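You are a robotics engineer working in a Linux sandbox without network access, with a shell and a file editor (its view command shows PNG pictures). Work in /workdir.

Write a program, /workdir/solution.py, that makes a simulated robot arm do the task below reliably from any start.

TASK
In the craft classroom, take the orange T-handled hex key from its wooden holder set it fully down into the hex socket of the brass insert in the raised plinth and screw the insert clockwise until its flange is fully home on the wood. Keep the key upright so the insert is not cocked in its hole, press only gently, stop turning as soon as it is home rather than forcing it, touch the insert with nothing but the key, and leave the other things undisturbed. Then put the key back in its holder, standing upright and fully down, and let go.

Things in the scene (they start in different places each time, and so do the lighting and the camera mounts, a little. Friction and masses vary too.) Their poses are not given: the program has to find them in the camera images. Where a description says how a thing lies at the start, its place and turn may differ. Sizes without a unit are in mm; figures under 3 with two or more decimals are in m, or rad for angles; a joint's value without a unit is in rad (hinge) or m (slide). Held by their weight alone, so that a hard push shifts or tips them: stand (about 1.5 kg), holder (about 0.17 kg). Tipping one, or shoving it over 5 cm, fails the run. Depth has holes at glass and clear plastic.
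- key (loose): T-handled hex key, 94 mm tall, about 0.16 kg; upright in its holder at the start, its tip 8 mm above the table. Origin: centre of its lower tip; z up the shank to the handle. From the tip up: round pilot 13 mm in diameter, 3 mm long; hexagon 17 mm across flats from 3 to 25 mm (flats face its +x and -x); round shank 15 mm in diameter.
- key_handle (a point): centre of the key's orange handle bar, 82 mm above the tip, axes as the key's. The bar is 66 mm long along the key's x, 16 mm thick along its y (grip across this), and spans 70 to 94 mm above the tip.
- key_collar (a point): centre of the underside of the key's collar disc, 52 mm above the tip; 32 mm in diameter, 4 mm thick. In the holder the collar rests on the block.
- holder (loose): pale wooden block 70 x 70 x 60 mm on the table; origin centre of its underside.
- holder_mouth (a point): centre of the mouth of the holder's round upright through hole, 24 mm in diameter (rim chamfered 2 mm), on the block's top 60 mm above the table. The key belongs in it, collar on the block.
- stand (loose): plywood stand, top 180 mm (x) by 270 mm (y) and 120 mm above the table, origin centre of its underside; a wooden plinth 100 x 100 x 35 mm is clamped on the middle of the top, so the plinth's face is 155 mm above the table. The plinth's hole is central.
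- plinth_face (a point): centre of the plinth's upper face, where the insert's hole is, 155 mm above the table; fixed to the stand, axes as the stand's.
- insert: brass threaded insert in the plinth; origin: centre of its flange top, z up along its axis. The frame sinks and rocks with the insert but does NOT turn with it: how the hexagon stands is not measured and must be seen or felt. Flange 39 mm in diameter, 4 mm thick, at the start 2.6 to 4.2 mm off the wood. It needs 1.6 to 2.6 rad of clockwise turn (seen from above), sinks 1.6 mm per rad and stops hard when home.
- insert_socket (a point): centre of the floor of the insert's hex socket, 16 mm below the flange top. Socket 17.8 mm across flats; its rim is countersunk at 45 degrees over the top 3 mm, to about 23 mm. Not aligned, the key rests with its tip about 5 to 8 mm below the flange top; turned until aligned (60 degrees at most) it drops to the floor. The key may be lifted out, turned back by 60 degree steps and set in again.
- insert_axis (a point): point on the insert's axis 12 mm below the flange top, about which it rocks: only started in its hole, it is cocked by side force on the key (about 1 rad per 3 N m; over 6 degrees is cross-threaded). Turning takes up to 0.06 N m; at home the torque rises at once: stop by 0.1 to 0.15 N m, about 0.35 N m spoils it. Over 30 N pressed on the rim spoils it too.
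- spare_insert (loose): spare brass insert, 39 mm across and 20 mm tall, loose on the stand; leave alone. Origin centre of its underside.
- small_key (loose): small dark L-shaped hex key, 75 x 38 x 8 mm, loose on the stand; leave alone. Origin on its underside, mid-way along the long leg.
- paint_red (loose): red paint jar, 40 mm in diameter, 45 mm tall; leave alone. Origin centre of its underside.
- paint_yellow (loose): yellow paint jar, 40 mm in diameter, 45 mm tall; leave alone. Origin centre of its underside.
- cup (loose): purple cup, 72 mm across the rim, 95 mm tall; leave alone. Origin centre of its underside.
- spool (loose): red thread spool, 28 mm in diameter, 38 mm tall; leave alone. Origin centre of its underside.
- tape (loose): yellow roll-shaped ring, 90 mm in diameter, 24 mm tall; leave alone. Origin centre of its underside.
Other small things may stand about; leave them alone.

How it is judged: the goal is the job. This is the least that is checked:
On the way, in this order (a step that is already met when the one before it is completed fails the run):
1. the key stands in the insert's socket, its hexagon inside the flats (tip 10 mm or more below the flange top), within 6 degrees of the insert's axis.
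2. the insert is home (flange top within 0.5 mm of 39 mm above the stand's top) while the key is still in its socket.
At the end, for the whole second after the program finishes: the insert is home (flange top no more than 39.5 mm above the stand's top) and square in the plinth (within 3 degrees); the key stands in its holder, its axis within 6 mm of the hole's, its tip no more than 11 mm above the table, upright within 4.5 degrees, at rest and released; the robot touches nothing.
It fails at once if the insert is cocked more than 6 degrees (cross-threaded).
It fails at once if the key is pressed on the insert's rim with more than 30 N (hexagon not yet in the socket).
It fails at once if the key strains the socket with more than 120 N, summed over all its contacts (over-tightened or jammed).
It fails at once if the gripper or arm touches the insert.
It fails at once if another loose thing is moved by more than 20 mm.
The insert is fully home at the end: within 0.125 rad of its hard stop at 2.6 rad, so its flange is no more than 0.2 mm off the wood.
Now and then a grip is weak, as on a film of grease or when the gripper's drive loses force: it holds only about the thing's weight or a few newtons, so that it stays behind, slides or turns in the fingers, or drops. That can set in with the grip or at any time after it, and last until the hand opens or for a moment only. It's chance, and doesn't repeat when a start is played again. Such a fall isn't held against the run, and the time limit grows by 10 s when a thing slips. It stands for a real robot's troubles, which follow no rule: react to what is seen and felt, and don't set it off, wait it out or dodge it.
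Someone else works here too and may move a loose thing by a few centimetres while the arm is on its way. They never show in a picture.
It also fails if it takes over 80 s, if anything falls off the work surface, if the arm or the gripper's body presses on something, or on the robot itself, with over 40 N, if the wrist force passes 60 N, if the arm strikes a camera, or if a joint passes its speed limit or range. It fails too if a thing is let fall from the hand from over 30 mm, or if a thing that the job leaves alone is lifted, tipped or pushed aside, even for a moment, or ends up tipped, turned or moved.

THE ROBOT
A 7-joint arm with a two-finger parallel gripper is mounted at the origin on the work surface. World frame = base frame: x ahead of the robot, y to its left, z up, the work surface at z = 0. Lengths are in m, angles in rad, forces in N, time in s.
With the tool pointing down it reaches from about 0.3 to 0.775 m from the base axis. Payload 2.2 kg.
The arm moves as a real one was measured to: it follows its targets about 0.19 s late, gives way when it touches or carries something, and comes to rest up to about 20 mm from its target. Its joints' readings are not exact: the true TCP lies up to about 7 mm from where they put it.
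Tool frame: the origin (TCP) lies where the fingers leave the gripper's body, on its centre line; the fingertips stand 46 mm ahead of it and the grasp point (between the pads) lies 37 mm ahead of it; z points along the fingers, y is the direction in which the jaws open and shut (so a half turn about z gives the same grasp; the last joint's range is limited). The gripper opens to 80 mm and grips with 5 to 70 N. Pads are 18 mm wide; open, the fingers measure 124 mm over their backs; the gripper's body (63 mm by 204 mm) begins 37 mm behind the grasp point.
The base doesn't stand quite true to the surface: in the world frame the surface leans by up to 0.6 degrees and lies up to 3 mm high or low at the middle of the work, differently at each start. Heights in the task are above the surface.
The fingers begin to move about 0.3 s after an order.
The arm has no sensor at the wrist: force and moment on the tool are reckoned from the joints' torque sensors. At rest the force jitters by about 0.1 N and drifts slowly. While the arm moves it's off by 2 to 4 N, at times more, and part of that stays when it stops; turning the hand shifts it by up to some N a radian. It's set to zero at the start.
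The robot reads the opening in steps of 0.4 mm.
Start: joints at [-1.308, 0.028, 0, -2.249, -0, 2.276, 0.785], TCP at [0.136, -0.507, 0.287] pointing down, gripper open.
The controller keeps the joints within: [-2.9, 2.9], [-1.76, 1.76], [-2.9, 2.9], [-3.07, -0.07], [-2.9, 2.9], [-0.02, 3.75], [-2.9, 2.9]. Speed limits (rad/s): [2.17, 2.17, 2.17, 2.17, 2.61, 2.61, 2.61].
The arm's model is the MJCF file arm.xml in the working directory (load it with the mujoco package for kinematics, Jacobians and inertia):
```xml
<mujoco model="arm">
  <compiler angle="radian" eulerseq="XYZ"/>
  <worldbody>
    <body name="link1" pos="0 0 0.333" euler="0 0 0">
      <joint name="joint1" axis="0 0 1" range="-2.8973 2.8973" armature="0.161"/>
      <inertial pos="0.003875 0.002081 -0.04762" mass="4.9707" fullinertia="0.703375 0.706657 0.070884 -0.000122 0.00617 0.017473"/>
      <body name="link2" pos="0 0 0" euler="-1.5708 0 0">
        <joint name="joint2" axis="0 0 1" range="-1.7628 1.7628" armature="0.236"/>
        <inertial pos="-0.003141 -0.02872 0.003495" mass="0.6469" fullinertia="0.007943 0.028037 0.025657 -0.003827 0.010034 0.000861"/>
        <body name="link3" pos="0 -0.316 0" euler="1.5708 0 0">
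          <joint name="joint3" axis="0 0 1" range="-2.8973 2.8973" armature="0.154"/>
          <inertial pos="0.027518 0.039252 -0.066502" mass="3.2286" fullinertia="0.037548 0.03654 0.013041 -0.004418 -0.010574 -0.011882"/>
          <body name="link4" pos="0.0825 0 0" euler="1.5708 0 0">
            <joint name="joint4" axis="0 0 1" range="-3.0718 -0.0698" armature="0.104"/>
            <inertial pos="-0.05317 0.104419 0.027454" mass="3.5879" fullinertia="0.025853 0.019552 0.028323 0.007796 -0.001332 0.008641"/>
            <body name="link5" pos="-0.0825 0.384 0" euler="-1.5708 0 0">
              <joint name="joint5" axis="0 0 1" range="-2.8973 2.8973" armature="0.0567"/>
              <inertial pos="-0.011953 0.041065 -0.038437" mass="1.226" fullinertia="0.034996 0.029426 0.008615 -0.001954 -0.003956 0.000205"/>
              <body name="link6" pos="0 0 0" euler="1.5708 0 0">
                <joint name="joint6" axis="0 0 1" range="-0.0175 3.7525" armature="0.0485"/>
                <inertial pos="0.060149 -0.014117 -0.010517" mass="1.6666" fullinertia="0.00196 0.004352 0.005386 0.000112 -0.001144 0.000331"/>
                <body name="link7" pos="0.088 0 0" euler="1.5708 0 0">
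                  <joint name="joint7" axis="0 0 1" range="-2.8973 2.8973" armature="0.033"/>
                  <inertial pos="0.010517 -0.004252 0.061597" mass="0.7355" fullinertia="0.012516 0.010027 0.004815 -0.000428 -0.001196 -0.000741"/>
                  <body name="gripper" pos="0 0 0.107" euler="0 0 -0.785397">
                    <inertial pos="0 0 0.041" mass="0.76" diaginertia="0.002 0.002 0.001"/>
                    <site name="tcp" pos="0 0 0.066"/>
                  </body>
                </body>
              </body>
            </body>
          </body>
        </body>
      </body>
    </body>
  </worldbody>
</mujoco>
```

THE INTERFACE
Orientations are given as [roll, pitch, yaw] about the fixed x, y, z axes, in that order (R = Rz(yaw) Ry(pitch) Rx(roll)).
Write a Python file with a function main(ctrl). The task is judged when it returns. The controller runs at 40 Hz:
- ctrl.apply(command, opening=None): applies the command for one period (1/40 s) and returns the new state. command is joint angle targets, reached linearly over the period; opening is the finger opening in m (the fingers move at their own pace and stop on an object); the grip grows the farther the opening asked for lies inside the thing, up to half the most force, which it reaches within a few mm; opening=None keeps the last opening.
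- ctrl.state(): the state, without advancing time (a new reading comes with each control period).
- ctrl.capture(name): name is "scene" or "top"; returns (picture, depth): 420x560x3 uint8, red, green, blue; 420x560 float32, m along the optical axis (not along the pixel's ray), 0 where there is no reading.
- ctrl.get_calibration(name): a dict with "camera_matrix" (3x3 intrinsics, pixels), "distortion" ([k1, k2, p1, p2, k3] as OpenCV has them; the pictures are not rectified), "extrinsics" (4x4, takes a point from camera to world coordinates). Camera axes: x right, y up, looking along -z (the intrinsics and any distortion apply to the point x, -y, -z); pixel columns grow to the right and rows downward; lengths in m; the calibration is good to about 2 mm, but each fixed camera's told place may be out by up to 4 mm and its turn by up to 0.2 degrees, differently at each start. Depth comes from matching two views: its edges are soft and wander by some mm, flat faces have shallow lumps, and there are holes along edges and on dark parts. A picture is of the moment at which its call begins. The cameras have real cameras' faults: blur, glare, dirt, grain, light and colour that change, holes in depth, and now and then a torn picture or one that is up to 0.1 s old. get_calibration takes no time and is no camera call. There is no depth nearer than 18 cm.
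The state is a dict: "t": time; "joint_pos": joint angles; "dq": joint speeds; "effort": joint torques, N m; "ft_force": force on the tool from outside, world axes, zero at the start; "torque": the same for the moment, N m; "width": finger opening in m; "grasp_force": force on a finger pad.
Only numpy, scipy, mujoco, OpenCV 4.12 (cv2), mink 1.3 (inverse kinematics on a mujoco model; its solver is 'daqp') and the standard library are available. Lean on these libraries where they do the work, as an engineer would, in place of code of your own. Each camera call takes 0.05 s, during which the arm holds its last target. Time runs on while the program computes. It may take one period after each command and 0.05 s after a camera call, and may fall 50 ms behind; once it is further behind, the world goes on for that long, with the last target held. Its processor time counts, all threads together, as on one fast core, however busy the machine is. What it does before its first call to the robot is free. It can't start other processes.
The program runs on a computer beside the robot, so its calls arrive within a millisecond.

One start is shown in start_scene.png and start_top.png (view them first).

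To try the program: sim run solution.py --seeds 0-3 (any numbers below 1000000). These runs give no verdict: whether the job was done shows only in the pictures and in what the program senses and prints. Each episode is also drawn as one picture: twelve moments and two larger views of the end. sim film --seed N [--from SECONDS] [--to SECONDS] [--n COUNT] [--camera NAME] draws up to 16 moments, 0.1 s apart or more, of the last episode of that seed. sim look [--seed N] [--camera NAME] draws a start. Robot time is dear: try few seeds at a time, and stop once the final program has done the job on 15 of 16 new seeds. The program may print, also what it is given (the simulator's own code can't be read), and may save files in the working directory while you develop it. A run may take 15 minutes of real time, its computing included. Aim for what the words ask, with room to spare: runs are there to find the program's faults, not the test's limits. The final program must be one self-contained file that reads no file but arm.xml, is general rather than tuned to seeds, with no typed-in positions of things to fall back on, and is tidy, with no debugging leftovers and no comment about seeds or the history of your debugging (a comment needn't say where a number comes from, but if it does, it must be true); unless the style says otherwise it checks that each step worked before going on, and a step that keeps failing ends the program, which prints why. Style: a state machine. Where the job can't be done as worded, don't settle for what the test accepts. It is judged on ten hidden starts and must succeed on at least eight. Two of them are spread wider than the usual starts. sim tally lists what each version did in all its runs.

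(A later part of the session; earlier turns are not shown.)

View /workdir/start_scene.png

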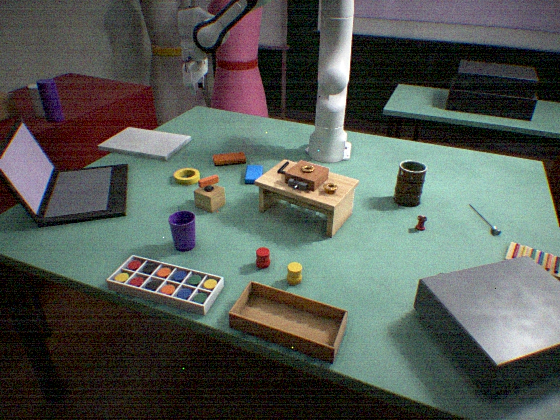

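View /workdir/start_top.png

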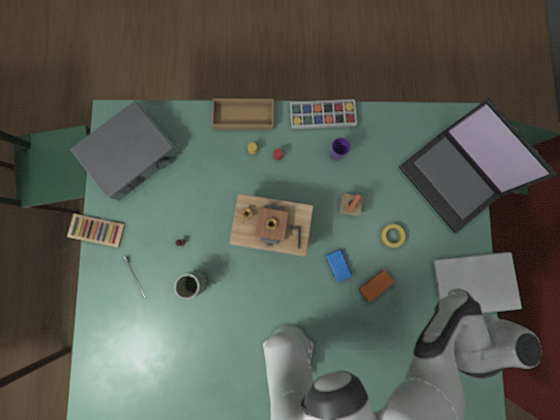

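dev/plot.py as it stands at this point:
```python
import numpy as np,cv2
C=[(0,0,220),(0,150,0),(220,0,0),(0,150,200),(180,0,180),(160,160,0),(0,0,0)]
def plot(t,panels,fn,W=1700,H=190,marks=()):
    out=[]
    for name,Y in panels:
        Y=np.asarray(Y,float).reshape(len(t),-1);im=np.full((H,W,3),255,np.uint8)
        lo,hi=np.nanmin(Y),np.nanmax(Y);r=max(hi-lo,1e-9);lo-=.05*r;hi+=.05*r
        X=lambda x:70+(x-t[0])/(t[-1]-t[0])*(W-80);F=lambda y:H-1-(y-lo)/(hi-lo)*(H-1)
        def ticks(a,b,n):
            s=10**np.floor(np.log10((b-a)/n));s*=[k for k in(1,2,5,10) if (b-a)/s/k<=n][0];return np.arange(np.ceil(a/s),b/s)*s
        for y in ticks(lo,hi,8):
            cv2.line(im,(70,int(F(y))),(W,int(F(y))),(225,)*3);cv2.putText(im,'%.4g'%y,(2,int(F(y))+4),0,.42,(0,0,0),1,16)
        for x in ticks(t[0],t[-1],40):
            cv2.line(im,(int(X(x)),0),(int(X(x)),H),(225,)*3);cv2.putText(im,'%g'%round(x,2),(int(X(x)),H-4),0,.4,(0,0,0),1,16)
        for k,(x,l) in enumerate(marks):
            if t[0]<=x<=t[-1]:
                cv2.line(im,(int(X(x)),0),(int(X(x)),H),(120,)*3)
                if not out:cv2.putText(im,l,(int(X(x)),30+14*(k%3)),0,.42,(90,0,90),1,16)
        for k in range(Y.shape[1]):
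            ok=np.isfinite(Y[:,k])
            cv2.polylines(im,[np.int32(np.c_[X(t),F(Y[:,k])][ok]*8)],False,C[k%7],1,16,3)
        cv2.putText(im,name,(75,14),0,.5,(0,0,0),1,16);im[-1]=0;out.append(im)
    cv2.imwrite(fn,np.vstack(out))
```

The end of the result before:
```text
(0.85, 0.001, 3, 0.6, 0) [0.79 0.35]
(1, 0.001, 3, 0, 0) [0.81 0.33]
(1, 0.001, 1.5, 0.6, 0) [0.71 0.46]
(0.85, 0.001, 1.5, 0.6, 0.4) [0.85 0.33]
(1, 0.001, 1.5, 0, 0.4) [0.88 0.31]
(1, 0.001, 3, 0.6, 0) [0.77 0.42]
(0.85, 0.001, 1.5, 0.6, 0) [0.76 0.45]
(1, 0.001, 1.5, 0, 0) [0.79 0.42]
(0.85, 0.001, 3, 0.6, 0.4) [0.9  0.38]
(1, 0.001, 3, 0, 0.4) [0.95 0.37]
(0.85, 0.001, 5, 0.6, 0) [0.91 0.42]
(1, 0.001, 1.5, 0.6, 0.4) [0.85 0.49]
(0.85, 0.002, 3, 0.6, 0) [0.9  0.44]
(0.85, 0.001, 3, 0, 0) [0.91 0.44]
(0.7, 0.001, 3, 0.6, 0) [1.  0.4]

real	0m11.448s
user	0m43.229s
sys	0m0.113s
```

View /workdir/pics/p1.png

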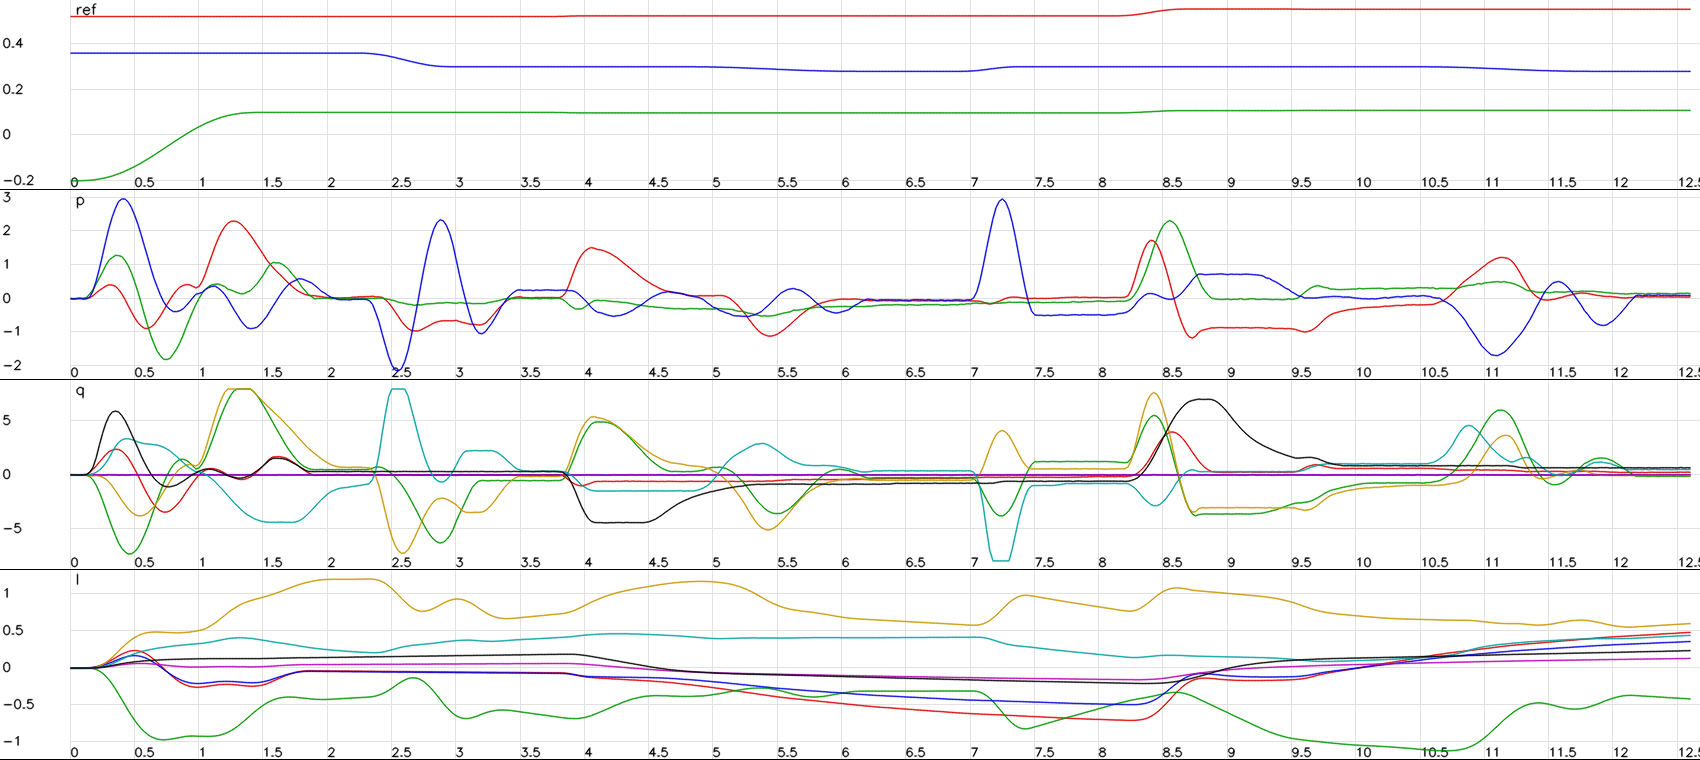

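```bash
cd /workdir; cat > dev/lib0.py <<'E'
import warnings
import cv2
import mujoco
import numpy as np
from scipy.spatial.transform import Rotation
cv2.setNumThreads(1)
DT=1/40
UP=np.array([0,0,1.])
KQ=np.diag([40,30,50,25,35,25,10.]);DQ=np.diag([4,6,5,5,3,2,1.])
KX=np.diag([400]*3+[15.]*3);DX=np.diag([37]*3+[2.]*3)
FRICTION=np.array([.76,1.05,.72,.87,1.1,.98,.44])
def rot_z(a):
    c,s=np.cos(a),np.sin(a);return np.array([[c,-s,0],[s,c,0],[0,0,1]])
def down(yaw):return rot_z(yaw)@np.diag([1,-1,-1.])
def ease(u):return u**3*(10-15*u+6*u*u)
class Arm:
    def __init__(s,ctrl):
        s.ctrl=ctrl;s.m=mujoco.MjModel.from_xml_path('arm.xml');s.d=mujoco.MjData(s.m)
        s.state=ctrl.state();s.refs=[np.array(s.state['joint_pos'])]*4;s.I=np.zeros(7);s.opening=.08;s.log=[]
    def fk(s,q):
        m,d=s.m,s.d;d.qpos[:]=q;mujoco.mj_kinematics(m,d);mujoco.mj_comPos(m,d)
        J=np.zeros((6,7));mujoco.mj_jacSite(m,d,J[:3],J[3:],0)
        return d.site_xpos[0].copy(),d.site_xmat[0].reshape(3,3).copy(),J
    def ik(s,p,R,q):
        q=q.copy()
        for _ in range(50):
            a,B,J=s.fk(q);e=np.r_[p-a,cv2.Rodrigues(R@B.T)[0].ravel()]
            if abs(e).max()<1e-5:break
            J[:,2]=0;q+=np.clip(np.linalg.pinv(J)@e,-.2,.2)
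        return q
    def step(s,r,ki=2.5):
        H=s.refs;q=s.state['joint_pos'];J=s.fk(q)[2];mujoco.mj_forward(s.m,s.d)
        e=.8*H[-4]+.2*H[-3]-q;v=(r-H[-1])/DT;ac=(r-2*H[-1]+H[-2])/DT**2;s.refs=H[1:]+[r]
        K=KQ+J.T@KX@J;D=DQ+J.T@DX@J;Ma=np.zeros(7);mujoco.mj_mulM(s.m,s.d,Ma,ac)
        s.I+=ki*K@np.clip(e,-.01,.01)*DT
        tau=D@v+Ma+.9*FRICTION*np.clip((v/6+e)/.001,-1,1)+s.I+.6*K@e
        c=r+np.linalg.solve(K,tau);x=s.state=s.ctrl.apply(c,s.opening)
        s.log.append(np.r_[x['t'],c,x['joint_pos'],x['dq'],x['effort'],x['ft_force'],x['torque'],r,x['width'],x['grasp_force'],s.opening,s.I])
    def hold(s,T):
        for _ in range(int(T/DT)):s.step(s.refs[-1])
    def movej(s,q,T):
        a=s.refs[-1];n=int(T/DT)
        for i in range(1,n+1):s.step(a+(q-a)*ease(i/n))
    def move(s,p,yaw,T):
        a,R,_=s.fk(s.refs[-1]);n=int(T/DT);y0=s.yaw()
        for i in range(1,n+1):u=ease(i/n);s.step(s.ik(a+(p-a)*u,down(y0+(yaw-y0)*u),s.refs[-1]))
    def yaw(s):
        q=s.refs[-1];return q[0]+q[2]-q[6]+np.pi/4
    def at(s,p,yaw):
        a=np.arctan2(p[1],p[0]);return s.ik(p,down(yaw),np.array([a,0.2,0,-2,0,2.2,a-yaw+np.pi/4]))
class Camera:
    def __init__(s,cal):
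        s.K=np.array(cal['camera_matrix']);s.dist=np.array(cal['distortion']);E=np.array(cal['extrinsics'])
        s.R=E[:3,:3]*[1,-1,-1];s.o=E[:3,3]
        u,v=np.meshgrid(np.arange(560.),np.arange(420.))
        p=cv2.undistortPoints(np.stack([u,v],-1).reshape(-1,1,2),s.K,s.dist).reshape(420,560,2)
        s.rays=np.dstack([p,np.ones((420,560))])@s.R.T
    def project(s,P):
        P=np.asarray(P,float);c=(P-s.o)@s.R
        return cv2.projectPoints(c.reshape(-1,3),np.zeros(3),np.zeros(3),s.K,s.dist)[0].reshape(P.shape[:-1]+(2,))
    def fuse(s,fr):
        D=np.array([f[1] for f in fr]);n=(D>0).sum(0);dep=D.sum(0)/np.maximum(n,1);dep[n==0]=np.nan
        return np.mean([f[0] for f in fr],0),s.o+s.rays*dep[...,None]
def plane(P):
    P=P[::3,::3].reshape(-1,3);P=P[(P[:,0]>.25)&(P[:,0]<.8)&(abs(P[:,1])<.45)&(abs(P[:,2])<.03)];A=np.c_[P[:,:2],np.ones(len(P))];k=np.ones(len(P),bool)
    for tol in(.01,.006,.004):
        w=np.linalg.lstsq(A[k],P[k,2],rcond=None)[0];k=abs(A@w-P[:,2])<tol
    return w
def coarse(im,P):
    w=plane(P);h=P[...,2]-P[...,:2]@w[:2]-w[2];r=np.hypot(P[...,0],P[...,1])
    n,lab=cv2.connectedComponents(np.uint8((h>.045)&(h<.18)&(r>.3)&(r<.85)));o={}
    for i in range(1,n):
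        k=lab==i
        if k.sum()<150:continue
        a,b=sorted(cv2.minAreaRect(np.float32(P[k][:,:2]))[1])
        if abs(a-.18)<.03 and abs(b-.27)<.03:o['stand']=P[k&(h>.143)][:,:2].mean(0)
        t=k&(h>.088)
        if abs(a-.07)<.02 and abs(b-.07)<.02 and t.sum()>20 and im[t][:,0].mean()>1.3*im[t][:,2].mean():
            X=P[t][:,:2];v=np.linalg.eigh(np.cov(X.T))[1][:,1];o['key']=np.r_[X.mean(0),np.arctan(v[1]/v[0])]
    return w,o
E
cat > dev/a4.py <<'E'
from lib0 import *
import pickle
np.set_printoptions(precision=1,suppress=True,linewidth=160)
for i in range(8):
    d=pickle.load(open(f'data/cap{i}.pkl','rb'))
    for n in('top','scene'):
        c=Camera(d[n]['cal']);w,o=coarse(*c.fuse(d[n]['fr']));print(i,n,w[:2]*1e3,round((w[2]+.55*w[0])*1e3,1),{k:v*1e3 for k,v in sorted(o.items())})
E
python dev/a4.py
cat > dev/e1.py <<'E'
import pickle
def main(ctrl):
    cal={n:ctrl.get_calibration(n) for n in('top','scene')};cam={n:Camera(cal[n]) for n in cal};A=Arm(ctrl);S={}
    def snap(tag,n=4):
        A.hold(.5);S[tag]=dict(q=ctrl.state()['joint_pos'],top=[ctrl.capture('top') for _ in range(n)],scene=[ctrl.capture('scene') for _ in range(n)],q2=ctrl.state()['joint_pos'],w=ctrl.state()['width'])
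    snap('start');w,o=coarse(*cam['top'].fuse(S['start']['top']));k=o['key'];st=o['stand'];print(o)
    v=cam['scene'].o[:2]-k[:2];va=np.arctan2(v[1],v[0])
    A.movej(A.at(np.r_[k[:2],.29],va),2.2);A.move(np.r_[k[:2],.18],va,.9);snap('open');A.opening=0;A.hold(1);snap('shut');A.opening=.05
    A.move(np.r_[k[:2],.18],k[2],1.6);snap('hover');A.move(np.r_[k[:2],.127],k[2],.8);snap('around')
    A.opening=.03;A.hold(.5)
    for x in np.linspace(.03,.008,120):A.opening=x;A.hold(DT*1.01)
    snap('grip');A.move(np.r_[k[:2],.31],k[2],1.6);snap('lift')
    v=cam['scene'].o[:2]-st[:2];va=np.arctan2(v[1],v[0])
    A.move(np.r_[st,.31],va,2);A.move(np.r_[st,.295],va,.5);snap('over0')
    A.move(np.r_[st,.295],va+1.57,1.5);snap('over1');A.move(np.r_[st,.295],va-1.57,2.8);snap('over2');A.move(np.r_[st,.295],va+2.3,3.4);snap('over3')
    pickle.dump(dict(S=S,cal=cal,log=np.array(A.log),o=o),open('data/e1_%d.pkl'%(cal['top']['extrinsics'][0][3]*1e7),'wb'))
E
cat dev/lib0.py dev/e1.py > dev/run.py; sim run dev/run.py --seeds 0-2
```

```text
0 top [-1.   7.1] 3.2 {'key': array([  461.1,   -67.3, -1534.2]), 'stand': array([485.3, 250.9])}
0 scene [-3.7  8.4] 9.1 {}
1 top [-9.1  2.6] -3.2 {'key': array([ 448.3,  297.5, -200.1])}
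1 scene [-8.2  1.2] -4.3 {}
2 top [3.9 6.5] 1.6 {'key': array([ 435.1, -112.1, -706.5]), 'stand': array([615.6, 243.6])}
2 scene [ 2.4 11.7] -3.3 {}
3 top [9.6 1.2] -0.7 {'key': array([ 588.3,  130.4, -673.1]), 'stand': array([ 418.7, -139. ])}
3 scene [10.6  0.7] -1.0 {}
4 top [-7.5 -1.8] 0.8 {'key': array([ 631.1, -219.3, -313.6]), 'stand': array([456.1, 276.9])}
4 scene [-8.3  0.1] 6.2 {}
5 top [-1.1  9.4] -0.3 {'key': array([ 440.5,  307. , -653.1])}
5 scene [-3.8  7.8] 0.2 {}
6 top [-6.2 -2.2] 2.2 {'key': array([ 635.4, -183.9, 1169.2]), 'stand': array([582.1, 238. ])}
6 scene [-6.   1.6] 1.9 {}
7 top [6.2 6.9] 2.8 {'key': array([ 541.1,  296.8, -426.7]), 'stand': array([ 542.3, -256.2])}
7 scene [0.6 7.7] 2.6 {}
seed 0: stopped at 31.72 s: the program stopped with an error, or used up its computing time (31.72 s, 0.05 s of it while the program computed)
  peaks (forces smoothed over 0.04 s; joint_speed as a share of its limit): {'wrist_N': 2.52, 'joint_speed': 0.84}
  printed:
    Traceback (most recent call last):
      File "/workdir/dev/run.py", line 96, in main
        pickle.dump(dict(S=S,cal=cal,log=np.array(A.log),o=o),open('data/e1_%d.pkl'%(cal['top']['extrinsics'][0][3]*1e7),'wb'))
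        ~~~~~~~~~~~^^^^^^^^^^^^^^^^^^^^^^^^^^^^^^^^^^^^^^^^^^^^^^^^^^^^^^^^^^^^^^^^^^^^^^^^^^^^^^^^^^^^^^^^^^^^^^^^^^^^^^^^^^^^
    OSError: [Errno 27] File too large
    {'stand': array([0.48507593, 0.25136694]), 'key': array([ 0.46109273, -0.06725637, -1.53261535])}
seed 1: stopped at 0.96 s: the program stopped with an error, or used up its computing time (0.96 s, 0.06 s of it while the program computed)
  peaks (forces smoothed over 0.04 s; joint_speed as a share of its limit): {'wrist_N': 0.23, 'joint_speed': 0.01}
  printed:
    Traceback (most recent call last):
      File "/workdir/dev/run.py", line 86, in main
        snap('start');w,o=coarse(*cam['top'].fuse(S['start']['top']));k=o['key'];st=o['stand'];print(o)
                                                                                    ~^^^^^^^^^
    KeyError: 'stand'
seed 2: stopped at 31.67 s: the program stopped with an error, or used up its computing time (31.67 s)
  peaks (forces smoothed over 0.04 s; joint_speed as a share of its limit): {'wrist_N': 2.74, 'joint_speed': 0.82}
  printed:
    Traceback (most recent call last):
      File "/workdir/dev/run.py", line 96, in main
        pickle.dump(dict(S=S,cal=cal,log=np.array(A.log),o=o),open('data/e1_%d.pkl'%(cal['top']['extrinsics'][0][3]*1e7),'wb'))
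        ~~~~~~~~~~~^^^^^^^^^^^^^^^^^^^^^^^^^^^^^^^^^^^^^^^^^^^^^^^^^^^^^^^^^^^^^^^^^^^^^^^^^^^^^^^^^^^^^^^^^^^^^^^^^^^^^^^^^^^^
    OSError: [Errno 27] File too large
    {'stand': array([0.61538303, 0.24349173]), 'key': array([ 0.43461725, -0.11103919, -0.68425622])}
seed 0 drawn, picture: /workdir/pics/film_12_0.png
seed 1 drawn, picture: /workdir/pics/film_12_1.png
seed 2 drawn, picture: /workdir/pics/film_12_2.png
3 run
```

```bash
cd /workdir; ls -la data; rm data/e1_*; python - <<'E'
s=open('dev/lib0.py').read().split('def coarse')[0]
s+='''
def coarse(im,P):
    w=plane(P);h=P[...,2]-P[...,:2]@w[:2]-w[2];r=np.hypot(P[...,0],P[...,1]);k=(r>.25)&(r<.88)&(P[...,0]>0)
    X=P[k][:,:2];h=h[k];c=im[k];ij=np.int32(np.round((X+[0,.9])/.005));f=ij[:,0]*361+ij[:,1]
    g=lambda m:np.bincount(f[m],minlength=181*361).reshape(181,361).astype(np.float32);N=g(h>-1)
    rr=np.hypot(*np.mgrid[-18:19,-18:19])*.005
    def share(m,a,b):
        K=np.float32((rr>=a)&(rr<b));return cv2.filter2D(g(m),-1,K)/(cv2.filter2D(N,-1,K)+10)
    best=lambda s:np.array(np.unravel_index(s.argmax(),s.shape))*.005-[0,.9]
    pl=(h>.143)&(h<.17);s=best(share(pl,0,.055)*share((h>.108)&(h<.135),.07,.09));s=X[pl&(np.hypot(*(X-s).T)<.08)].mean(0)
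    t=(h>.088)&(h<.115)&(c[:,0]>1.4*c[:,1]);b=best(share(t,0,.033)*share((h>.05)&(h<.07),0,.04));Y=X[t&(np.hypot(*(X-b).T)<.05)];v=np.linalg.eigh(np.cov(Y.T))[1][:,1]
    return w,dict(stand=s,key=np.r_[Y.mean(0),np.arctan(v[1]/v[0])])
'''
open('dev/lib0.py','w').write(s)
s=open('dev/e1.py').read().split("    pickle.dump")[0]
s+='''    tag='data/e1_%d'%(cal['top']['extrinsics'][0][3]*1e7)
    pickle.dump(dict(cal=cal,log=np.array(A.log),o=o),open(tag+'.pkl','wb'))
    for k,x in S.items():
        for n in cal:
            im,P=cam[n].fuse(x[n]);x[n]=(np.uint8(im+.5),np.float32(P))
        pickle.dump(x,open(tag+k+'.pkl','wb'))
'''
open('dev/e1.py','w').write(s)
E
python dev/a4.py; cat dev/lib0.py dev/e1.py > dev/run.py; sim run dev/run.py --seeds 0-1
```

View /workdir/pics/film_12_0.png

```text
total 285912
drwxr-xr-x 2 agent agent     4096 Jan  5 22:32 .
drwxr-xr-x 5 agent agent     4096 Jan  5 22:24 ..
-rw-r--r-- 1 agent agent 19759386 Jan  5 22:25 cap0.pkl
-rw-r--r-- 1 agent agent 19759386 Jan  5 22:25 cap1.pkl
-rw-r--r-- 1 agent agent 19759386 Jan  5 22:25 cap2.pkl
-rw-r--r-- 1 agent agent 19759386 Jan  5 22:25 cap3.pkl
-rw-r--r-- 1 agent agent 19759386 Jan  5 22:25 cap4.pkl
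-rw-r--r-- 1 agent agent 19759386 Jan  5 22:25 cap5.pkl
-rw-r--r-- 1 agent agent 19759386 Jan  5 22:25 cap6.pkl
-rw-r--r-- 1 agent agent 19759386 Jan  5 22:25 cap7.pkl
-rw-r--r-- 1 agent agent 67108864 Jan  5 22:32 e1_3654210.pkl
-rw-r--r-- 1 agent agent 67108864 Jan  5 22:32 e1_3732312.pkl
-rw-r--r-- 1 agent agent   438328 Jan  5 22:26 sysid.npy
0 top [-1.   7.1] 3.2 {'key': array([  460.9,   -66.7, -1494.6]), 'stand': array([485.3, 250.9])}
0 scene [-3.7  8.4] 9.1 {'key': array([  462. ,   -63.9, -1446.7]), 'stand': array([467.9, 256. ])}
1 top [-9.1  2.6] -3.2 {'key': array([ 448.9,  297.7, -211.6]), 'stand': array([ 589.1, -250.9])}
1 scene [-8.2  1.2] -4.3 {'key': array([ 459.6,  294.3, -216.3]), 'stand': array([ 603.3, -253.3])}
2 top [3.9 6.5] 1.6 {'key': array([ 435. , -112. , -690.5]), 'stand': array([615.6, 243.6])}
2 scene [ 2.4 11.7] -3.3 {'key': array([  262.6,   368.9, -1057.8]), 'stand': array([626.7, 247.5])}
3 top [9.6 1.2] -0.7 {'key': array([ 587.9,  131. , -659.2]), 'stand': array([ 418.7, -139. ])}
3 scene [10.6  0.7] -1.0 {'key': array([767.3,   4.6, 544.5]), 'stand': array([ 435.7, -132.3])}
4 top [-7.5 -1.8] 0.8 {'key': array([ 631.1, -219.3, -313.6]), 'stand': array([456.1, 276.9])}
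4 scene [-8.3  0.1] 6.2 {'key': array([ 643.2, -217.9, -290. ]), 'stand': array([439.9, 286. ])}
5 top [-1.1  9.4] -0.3 {'key': array([ 438.7,  307.4, -693.6]), 'stand': array([ 584.3, -220.1])}
5 scene [-3.8  7.8] 0.2 {'key': array([ 442.1,  306.8, -575.3]), 'stand': array([ 601.3, -218. ])}
6 top [-6.2 -2.2] 2.2 {'key': array([ 635.4, -183.9, 1169.2]), 'stand': array([582.1, 238. ])}
6 scene [-6.   1.6] 1.9 {'key': array([ 642.9, -183.3, 1077.2]), 'stand': array([600.1, 239.9])}
7 top [6.2 6.9] 2.8 {'key': array([ 541.4,  296.8, -426.8]), 'stand': array([ 542.3, -256.2])}
7 scene [0.6 7.7] 2.6 {'key': array([ 551.9,  301.4, -339.8]), 'stand': array([ 552.9, -250. ])}
seed 0: ran (33.31 s, 0.33 s of it while the program computed)
  peaks (forces smoothed over 0.04 s; joint_speed as a share of its limit): {'wrist_N': 2.53, 'joint_speed': 0.84}
  printed:
    {'stand': array([0.48507593, 0.25136694]), 'key': array([ 0.4609177 , -0.06665034, -1.492992  ])}
seed 1: ran (33.24 s, 0.27 s of it while the program computed)
  peaks (forces smoothed over 0.04 s; joint_speed as a share of its limit): {'wrist_N': 2.56, 'joint_speed': 0.82}
  printed:
    {'stand': array([ 0.5891496 , -0.25144149]), 'key': array([ 0.44834955,  0.29769488, -0.22627991])}
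seed 0 drawn, picture: /workdir/pics/film_14_0.png
seed 1 drawn, picture: /workdir/pics/film_14_1.png
2 run
```

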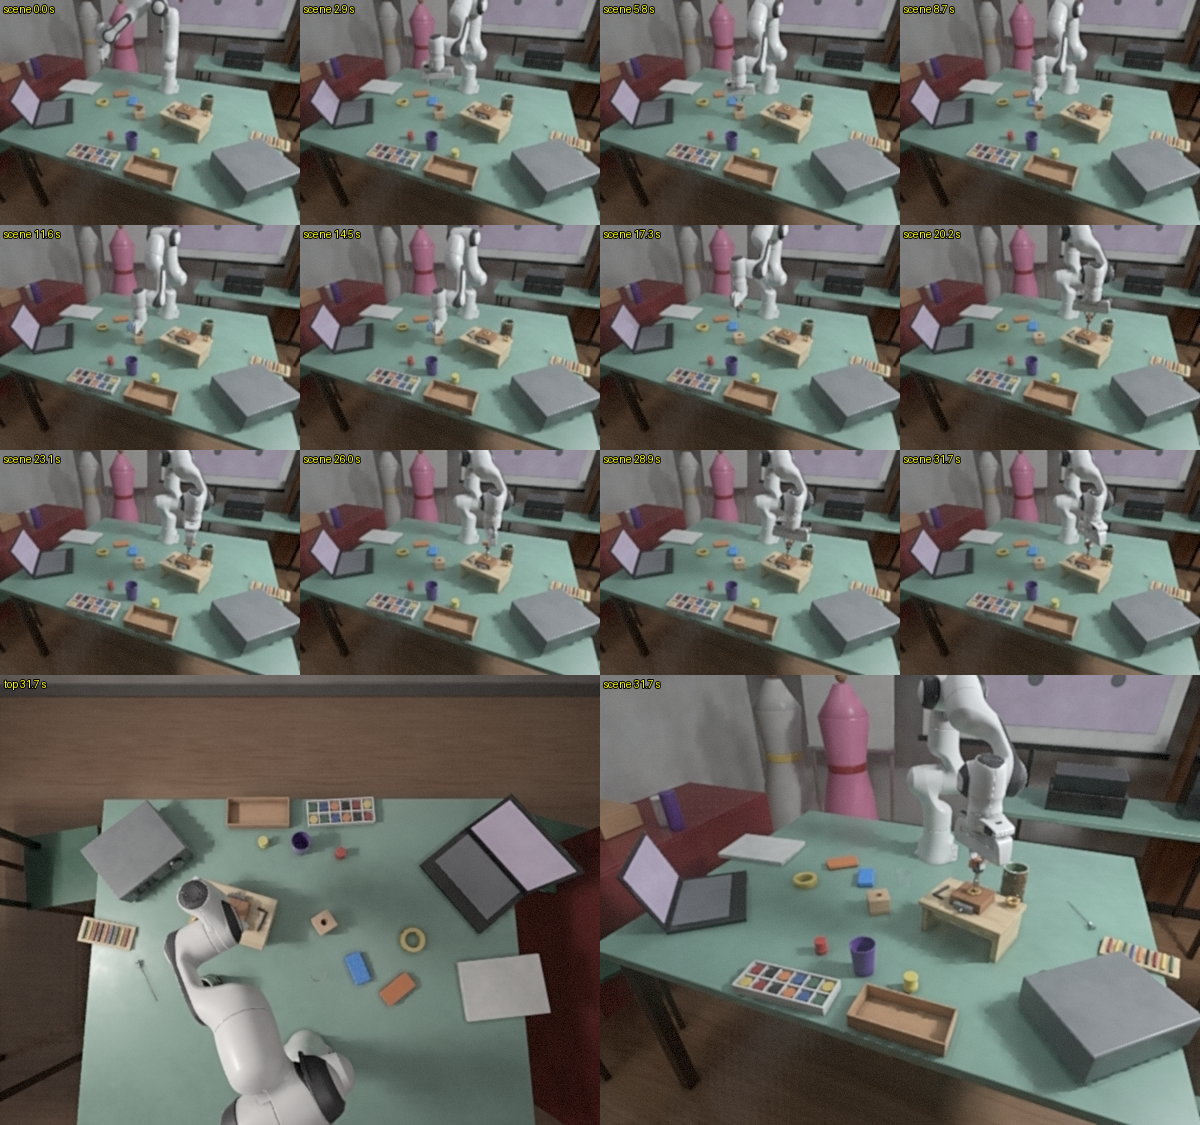

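```bash
cd /workdir; cat > dev/a5.py <<'E'
from lib0 import *
from plot import plot
import pickle
class C:
    def state(s):return dict(joint_pos=np.zeros(7))
A=Arm(C());rows=[]
for tag in('3732312','3685041'):
    D=pickle.load(open(f'data/e1_{tag}.pkl','rb'));cam=Camera(D['cal']['scene']);r1=[];r2=[]
    for k in('open','hover','grip','over0','over1','over3'):
        x=pickle.load(open(f'data/e1_{tag}{k}.pkl','rb'));p,R,_=A.fk(x['q']);u,v=np.int32(cam.project(p+R[:,2]*.06));im,P=x['scene'];sl=np.s_[v-48:v+48,u-40:u+40]
        a=cv2.resize(im[sl][...,::-1],None,fx=4,fy=4,interpolation=cv2.INTER_CUBIC)
        for z in(0,.046,.119):cv2.circle(a,np.int32((cam.project(p+R[:,2]*z)-[u-40,v-48]+.5)*4),2,(0,0,255),-1)
        dd=(P[sl]-p)@np.r_[cam.o[:2]-p[:2],0]/np.hypot(*(cam.o-p)[:2])
        b=cv2.applyColorMap(np.uint8(np.clip(np.nan_to_num(dd/.12+.5),0,1)*255),cv2.COLORMAP_TURBO);b[np.isnan(dd)]=255
        r1.append(a);r2.append(cv2.resize(b,None,fx=4,fy=4,interpolation=0))
    rows+=[np.hstack(r1),np.hstack(r2)]
cv2.imwrite('pics/p1.png',np.vstack(rows))
L=D['log'];t=L[:,0];P=np.array([A.fk(x)[0] for x in L[:,8:15]]);Pr=np.array([A.fk(x)[0] for x in L[:,35:42]])
e=P-(np.roll(Pr,3,0)*.8+.2*np.roll(Pr,2,0))
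plot(t,[('P',P),('e',np.clip(e*1e3,-4,4)),('w',np.clip(L[:,[42,44]]*1e3,0,30)),('gf',L[:,43]),('F',L[:,29:32]),('I',L[:,45:52])],'pics/p2.png')
for tag in('3732312','3685041'):
    L=pickle.load(open(f'data/e1_{tag}.pkl','rb'))['log'];R=np.array([A.fk(x)[1] for x in L[:,8:15]])
    F=np.einsum('nji,nj->ni',R,L[:,29:32]);T=np.einsum('nji,nj->ni',R,L[:,32:35]);k=L[:,0]<11
    w=np.linalg.lstsq(F[k],T[k],rcond=None)[0];print(w.T.round(3))
E
python dev/a5.py
```

View /workdir/pics/p1.png

View /workdir/pics/p2.png

```text
[[-0.002 -0.169 -0.039]
 [ 0.173 -0.01  -0.007]
 [ 0.048  0.007 -0.   ]]
[[ 0.003 -0.035  0.023]
 [ 0.042  0.007 -0.062]
 [-0.012  0.079  0.008]]
```

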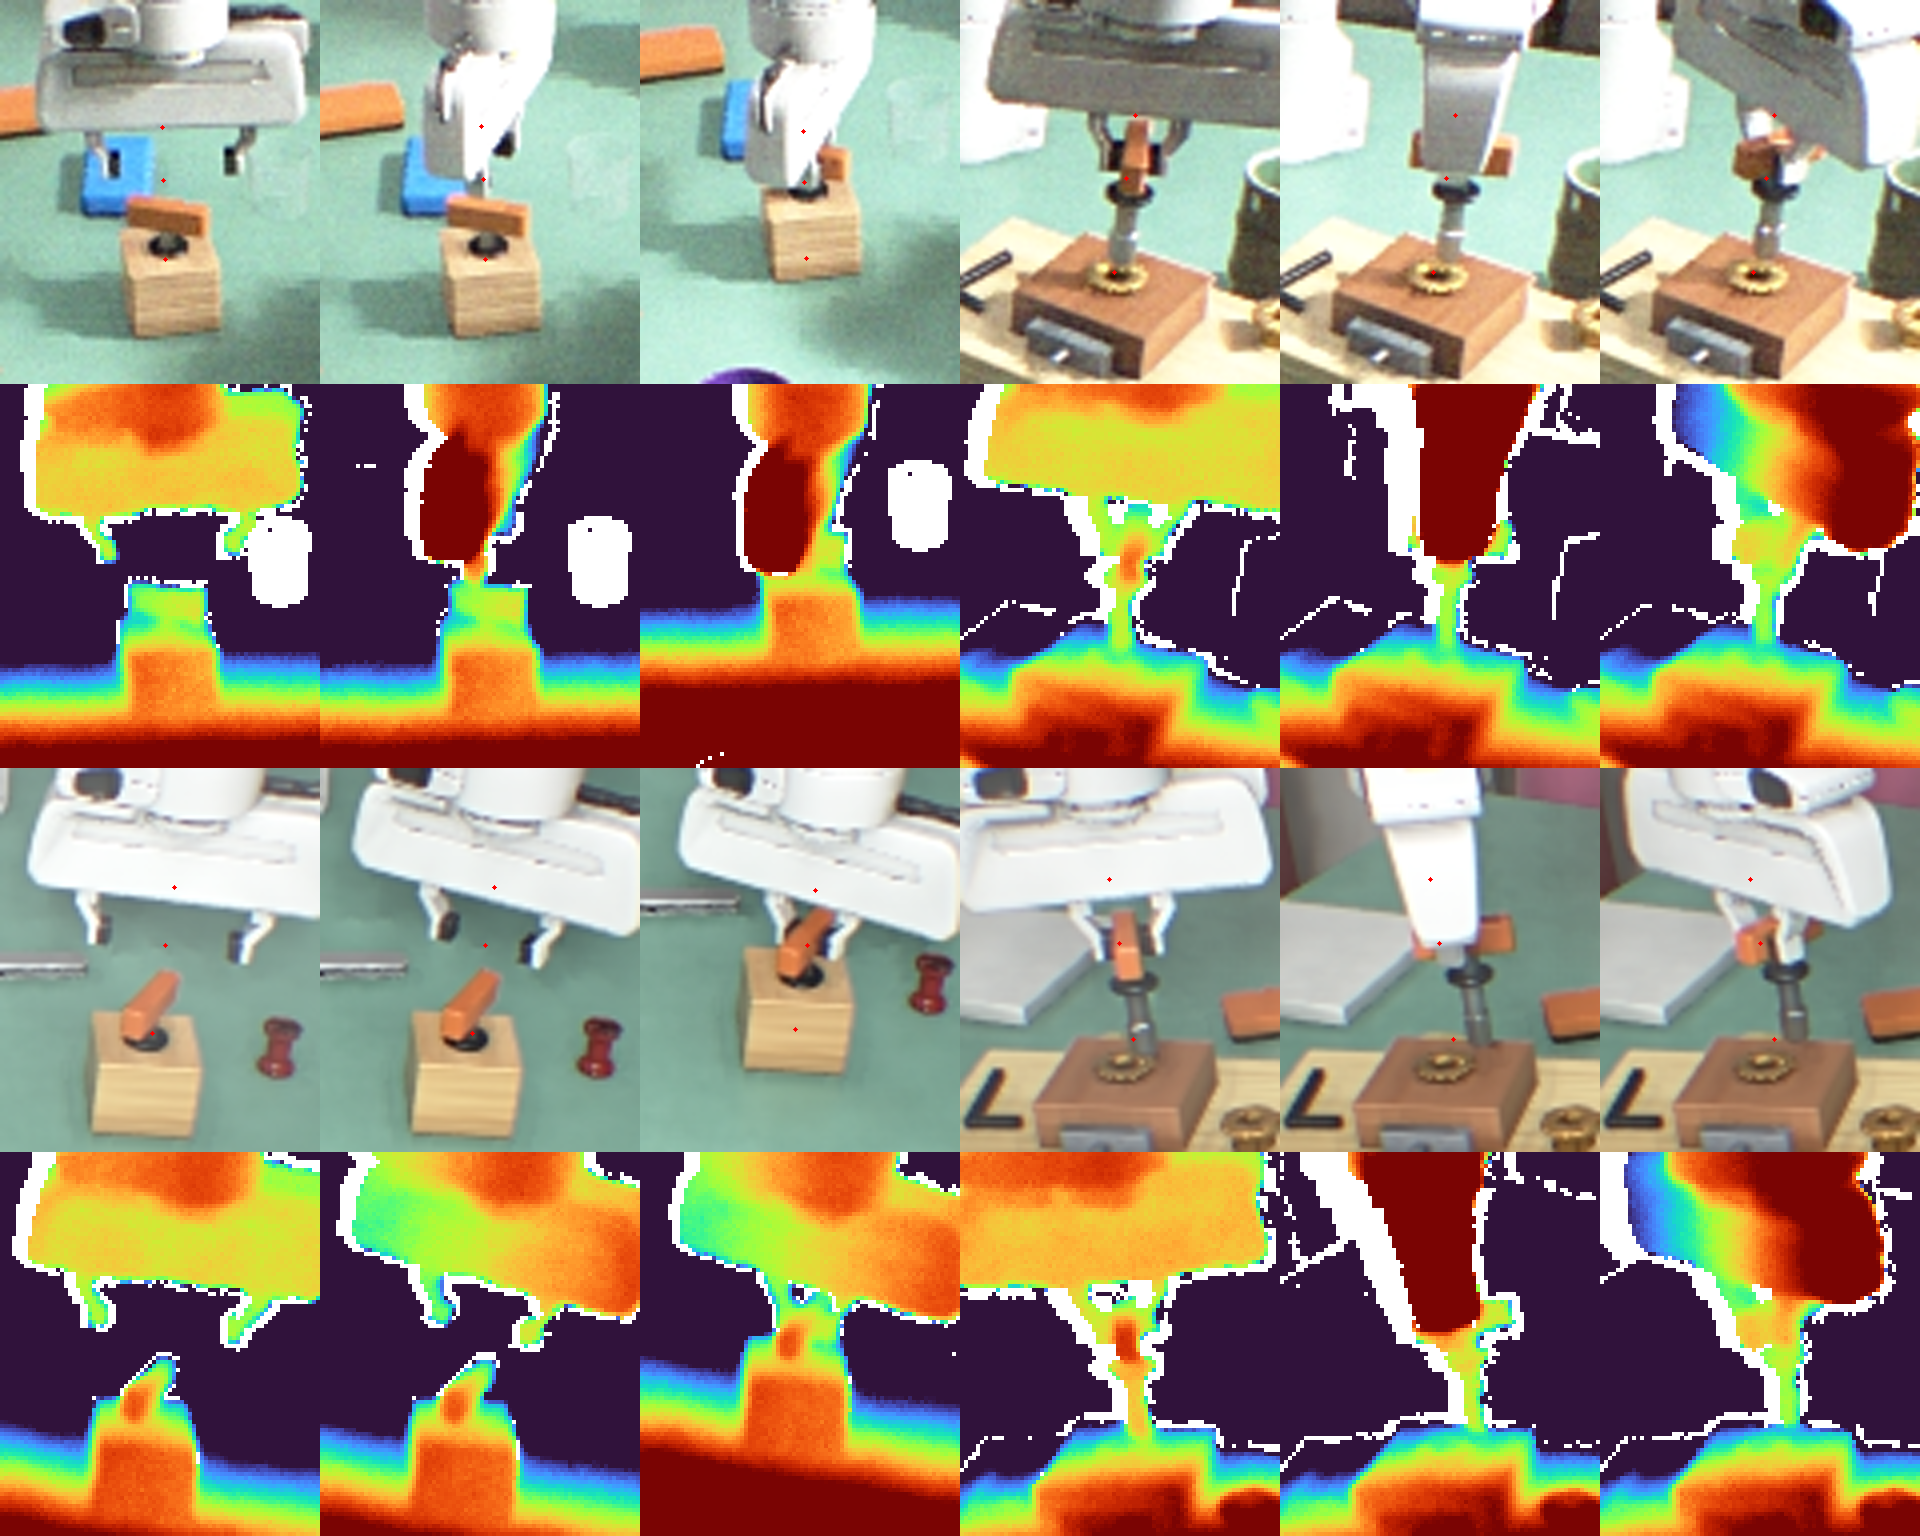

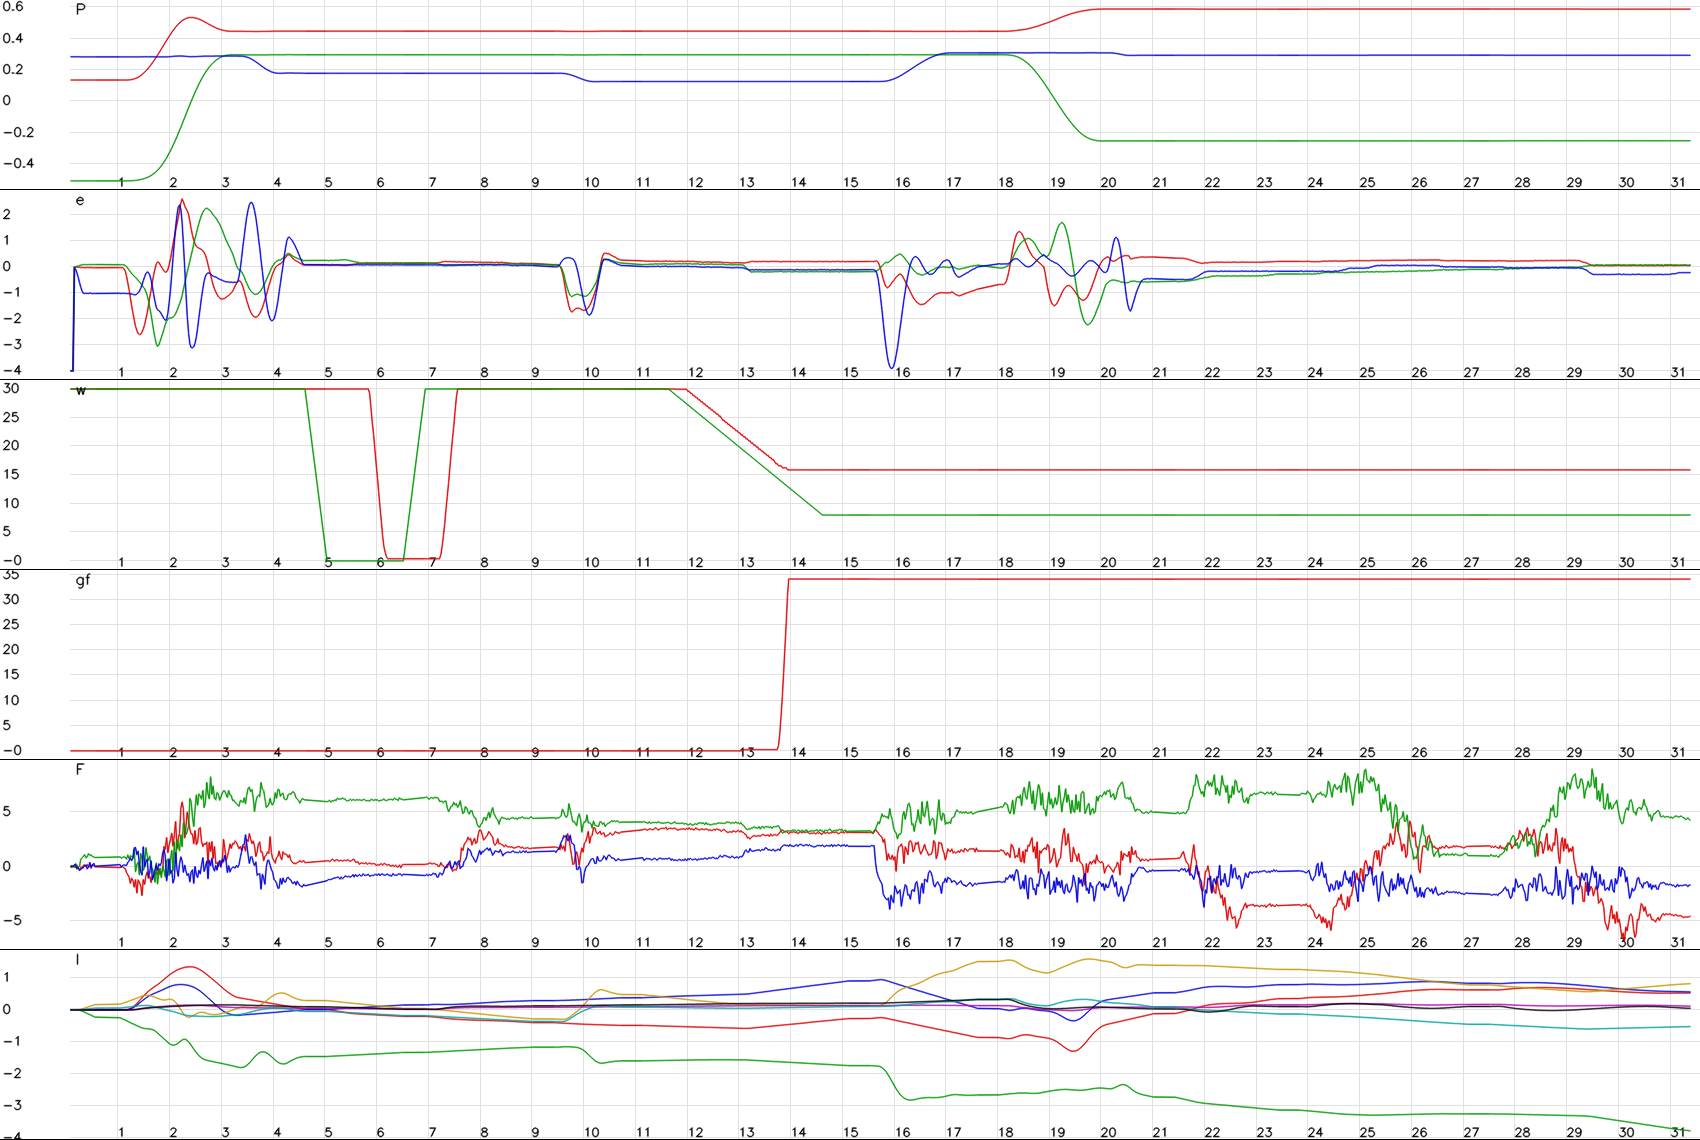

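```bash
cd /workdir; cat > dev/a6.py <<'E'
from lib0 import *
import pickle
class C:
    def state(s):return dict(joint_pos=np.zeros(7))
A=Arm(C());T=[]
for i in(0,1,2):
    d=pickle.load(open(f'data/cap{i}.pkl','rb'))['scene'];c=Camera(d['cal']);col=[]
    for fr in(d['fr'][:3],d['fr'][3:]):
        im,P=c.fuse(fr);w=plane(P);h=P[...,2]-P[...,:2]@w[:2]-w[2];e=h/-c.rays[...,2]
        col.append(cv2.applyColorMap(np.uint8(np.clip(np.nan_to_num(e/.02+.5),0,1)*255),cv2.COLORMAP_TURBO)[100:380])
    T.append(np.vstack(col))
top=np.hstack(T);T=[]
for tag,k in(('3732312','open'),('3732312','over0'),('3685041','open')):
    x=pickle.load(open(f'data/e1_{tag}{k}.pkl','rb'));p,R,_=A.fk(x['q']);cam=Camera(pickle.load(open(f'data/e1_{tag}.pkl','rb'))['cal']['scene'])
    Q=((x['scene'][1]-p)@R).reshape(-1,3);col=x['scene'][0].reshape(-1,3);ok=(abs(Q[:,0])<.06)&(abs(Q[:,1])<.12)&(Q[:,2]>-.09)&(Q[:,2]<.06)
    im=np.full((760,560,3),(90,40,40),np.uint8)
    for q,c in zip(Q[ok],col[ok]):
        cv2.circle(im,(int(280+q[1]*2300),int(220+q[2]*2300)),3,c[::-1].tolist(),-1)
        cv2.circle(im,(int(280+q[0]*4600),int(600+q[2]*2300)),1,(0,255,255) if abs(q[1])<.04 else (0,255,0) if abs(q[1])<.085 else (0,0,255),-1)
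    for g in range(-6,7):
        im[:,280+g*46]=128
    for g in range(-4,4):im[220+g*46]=128 if g else 255;im[600+g*46]=128 if g else 255
    im[:,280]=255;T.append(im)
cv2.imwrite('pics/p1.png',np.vstack([top,np.hstack(T)]))
E
python dev/a6.py
```

View /workdir/pics/p1.png

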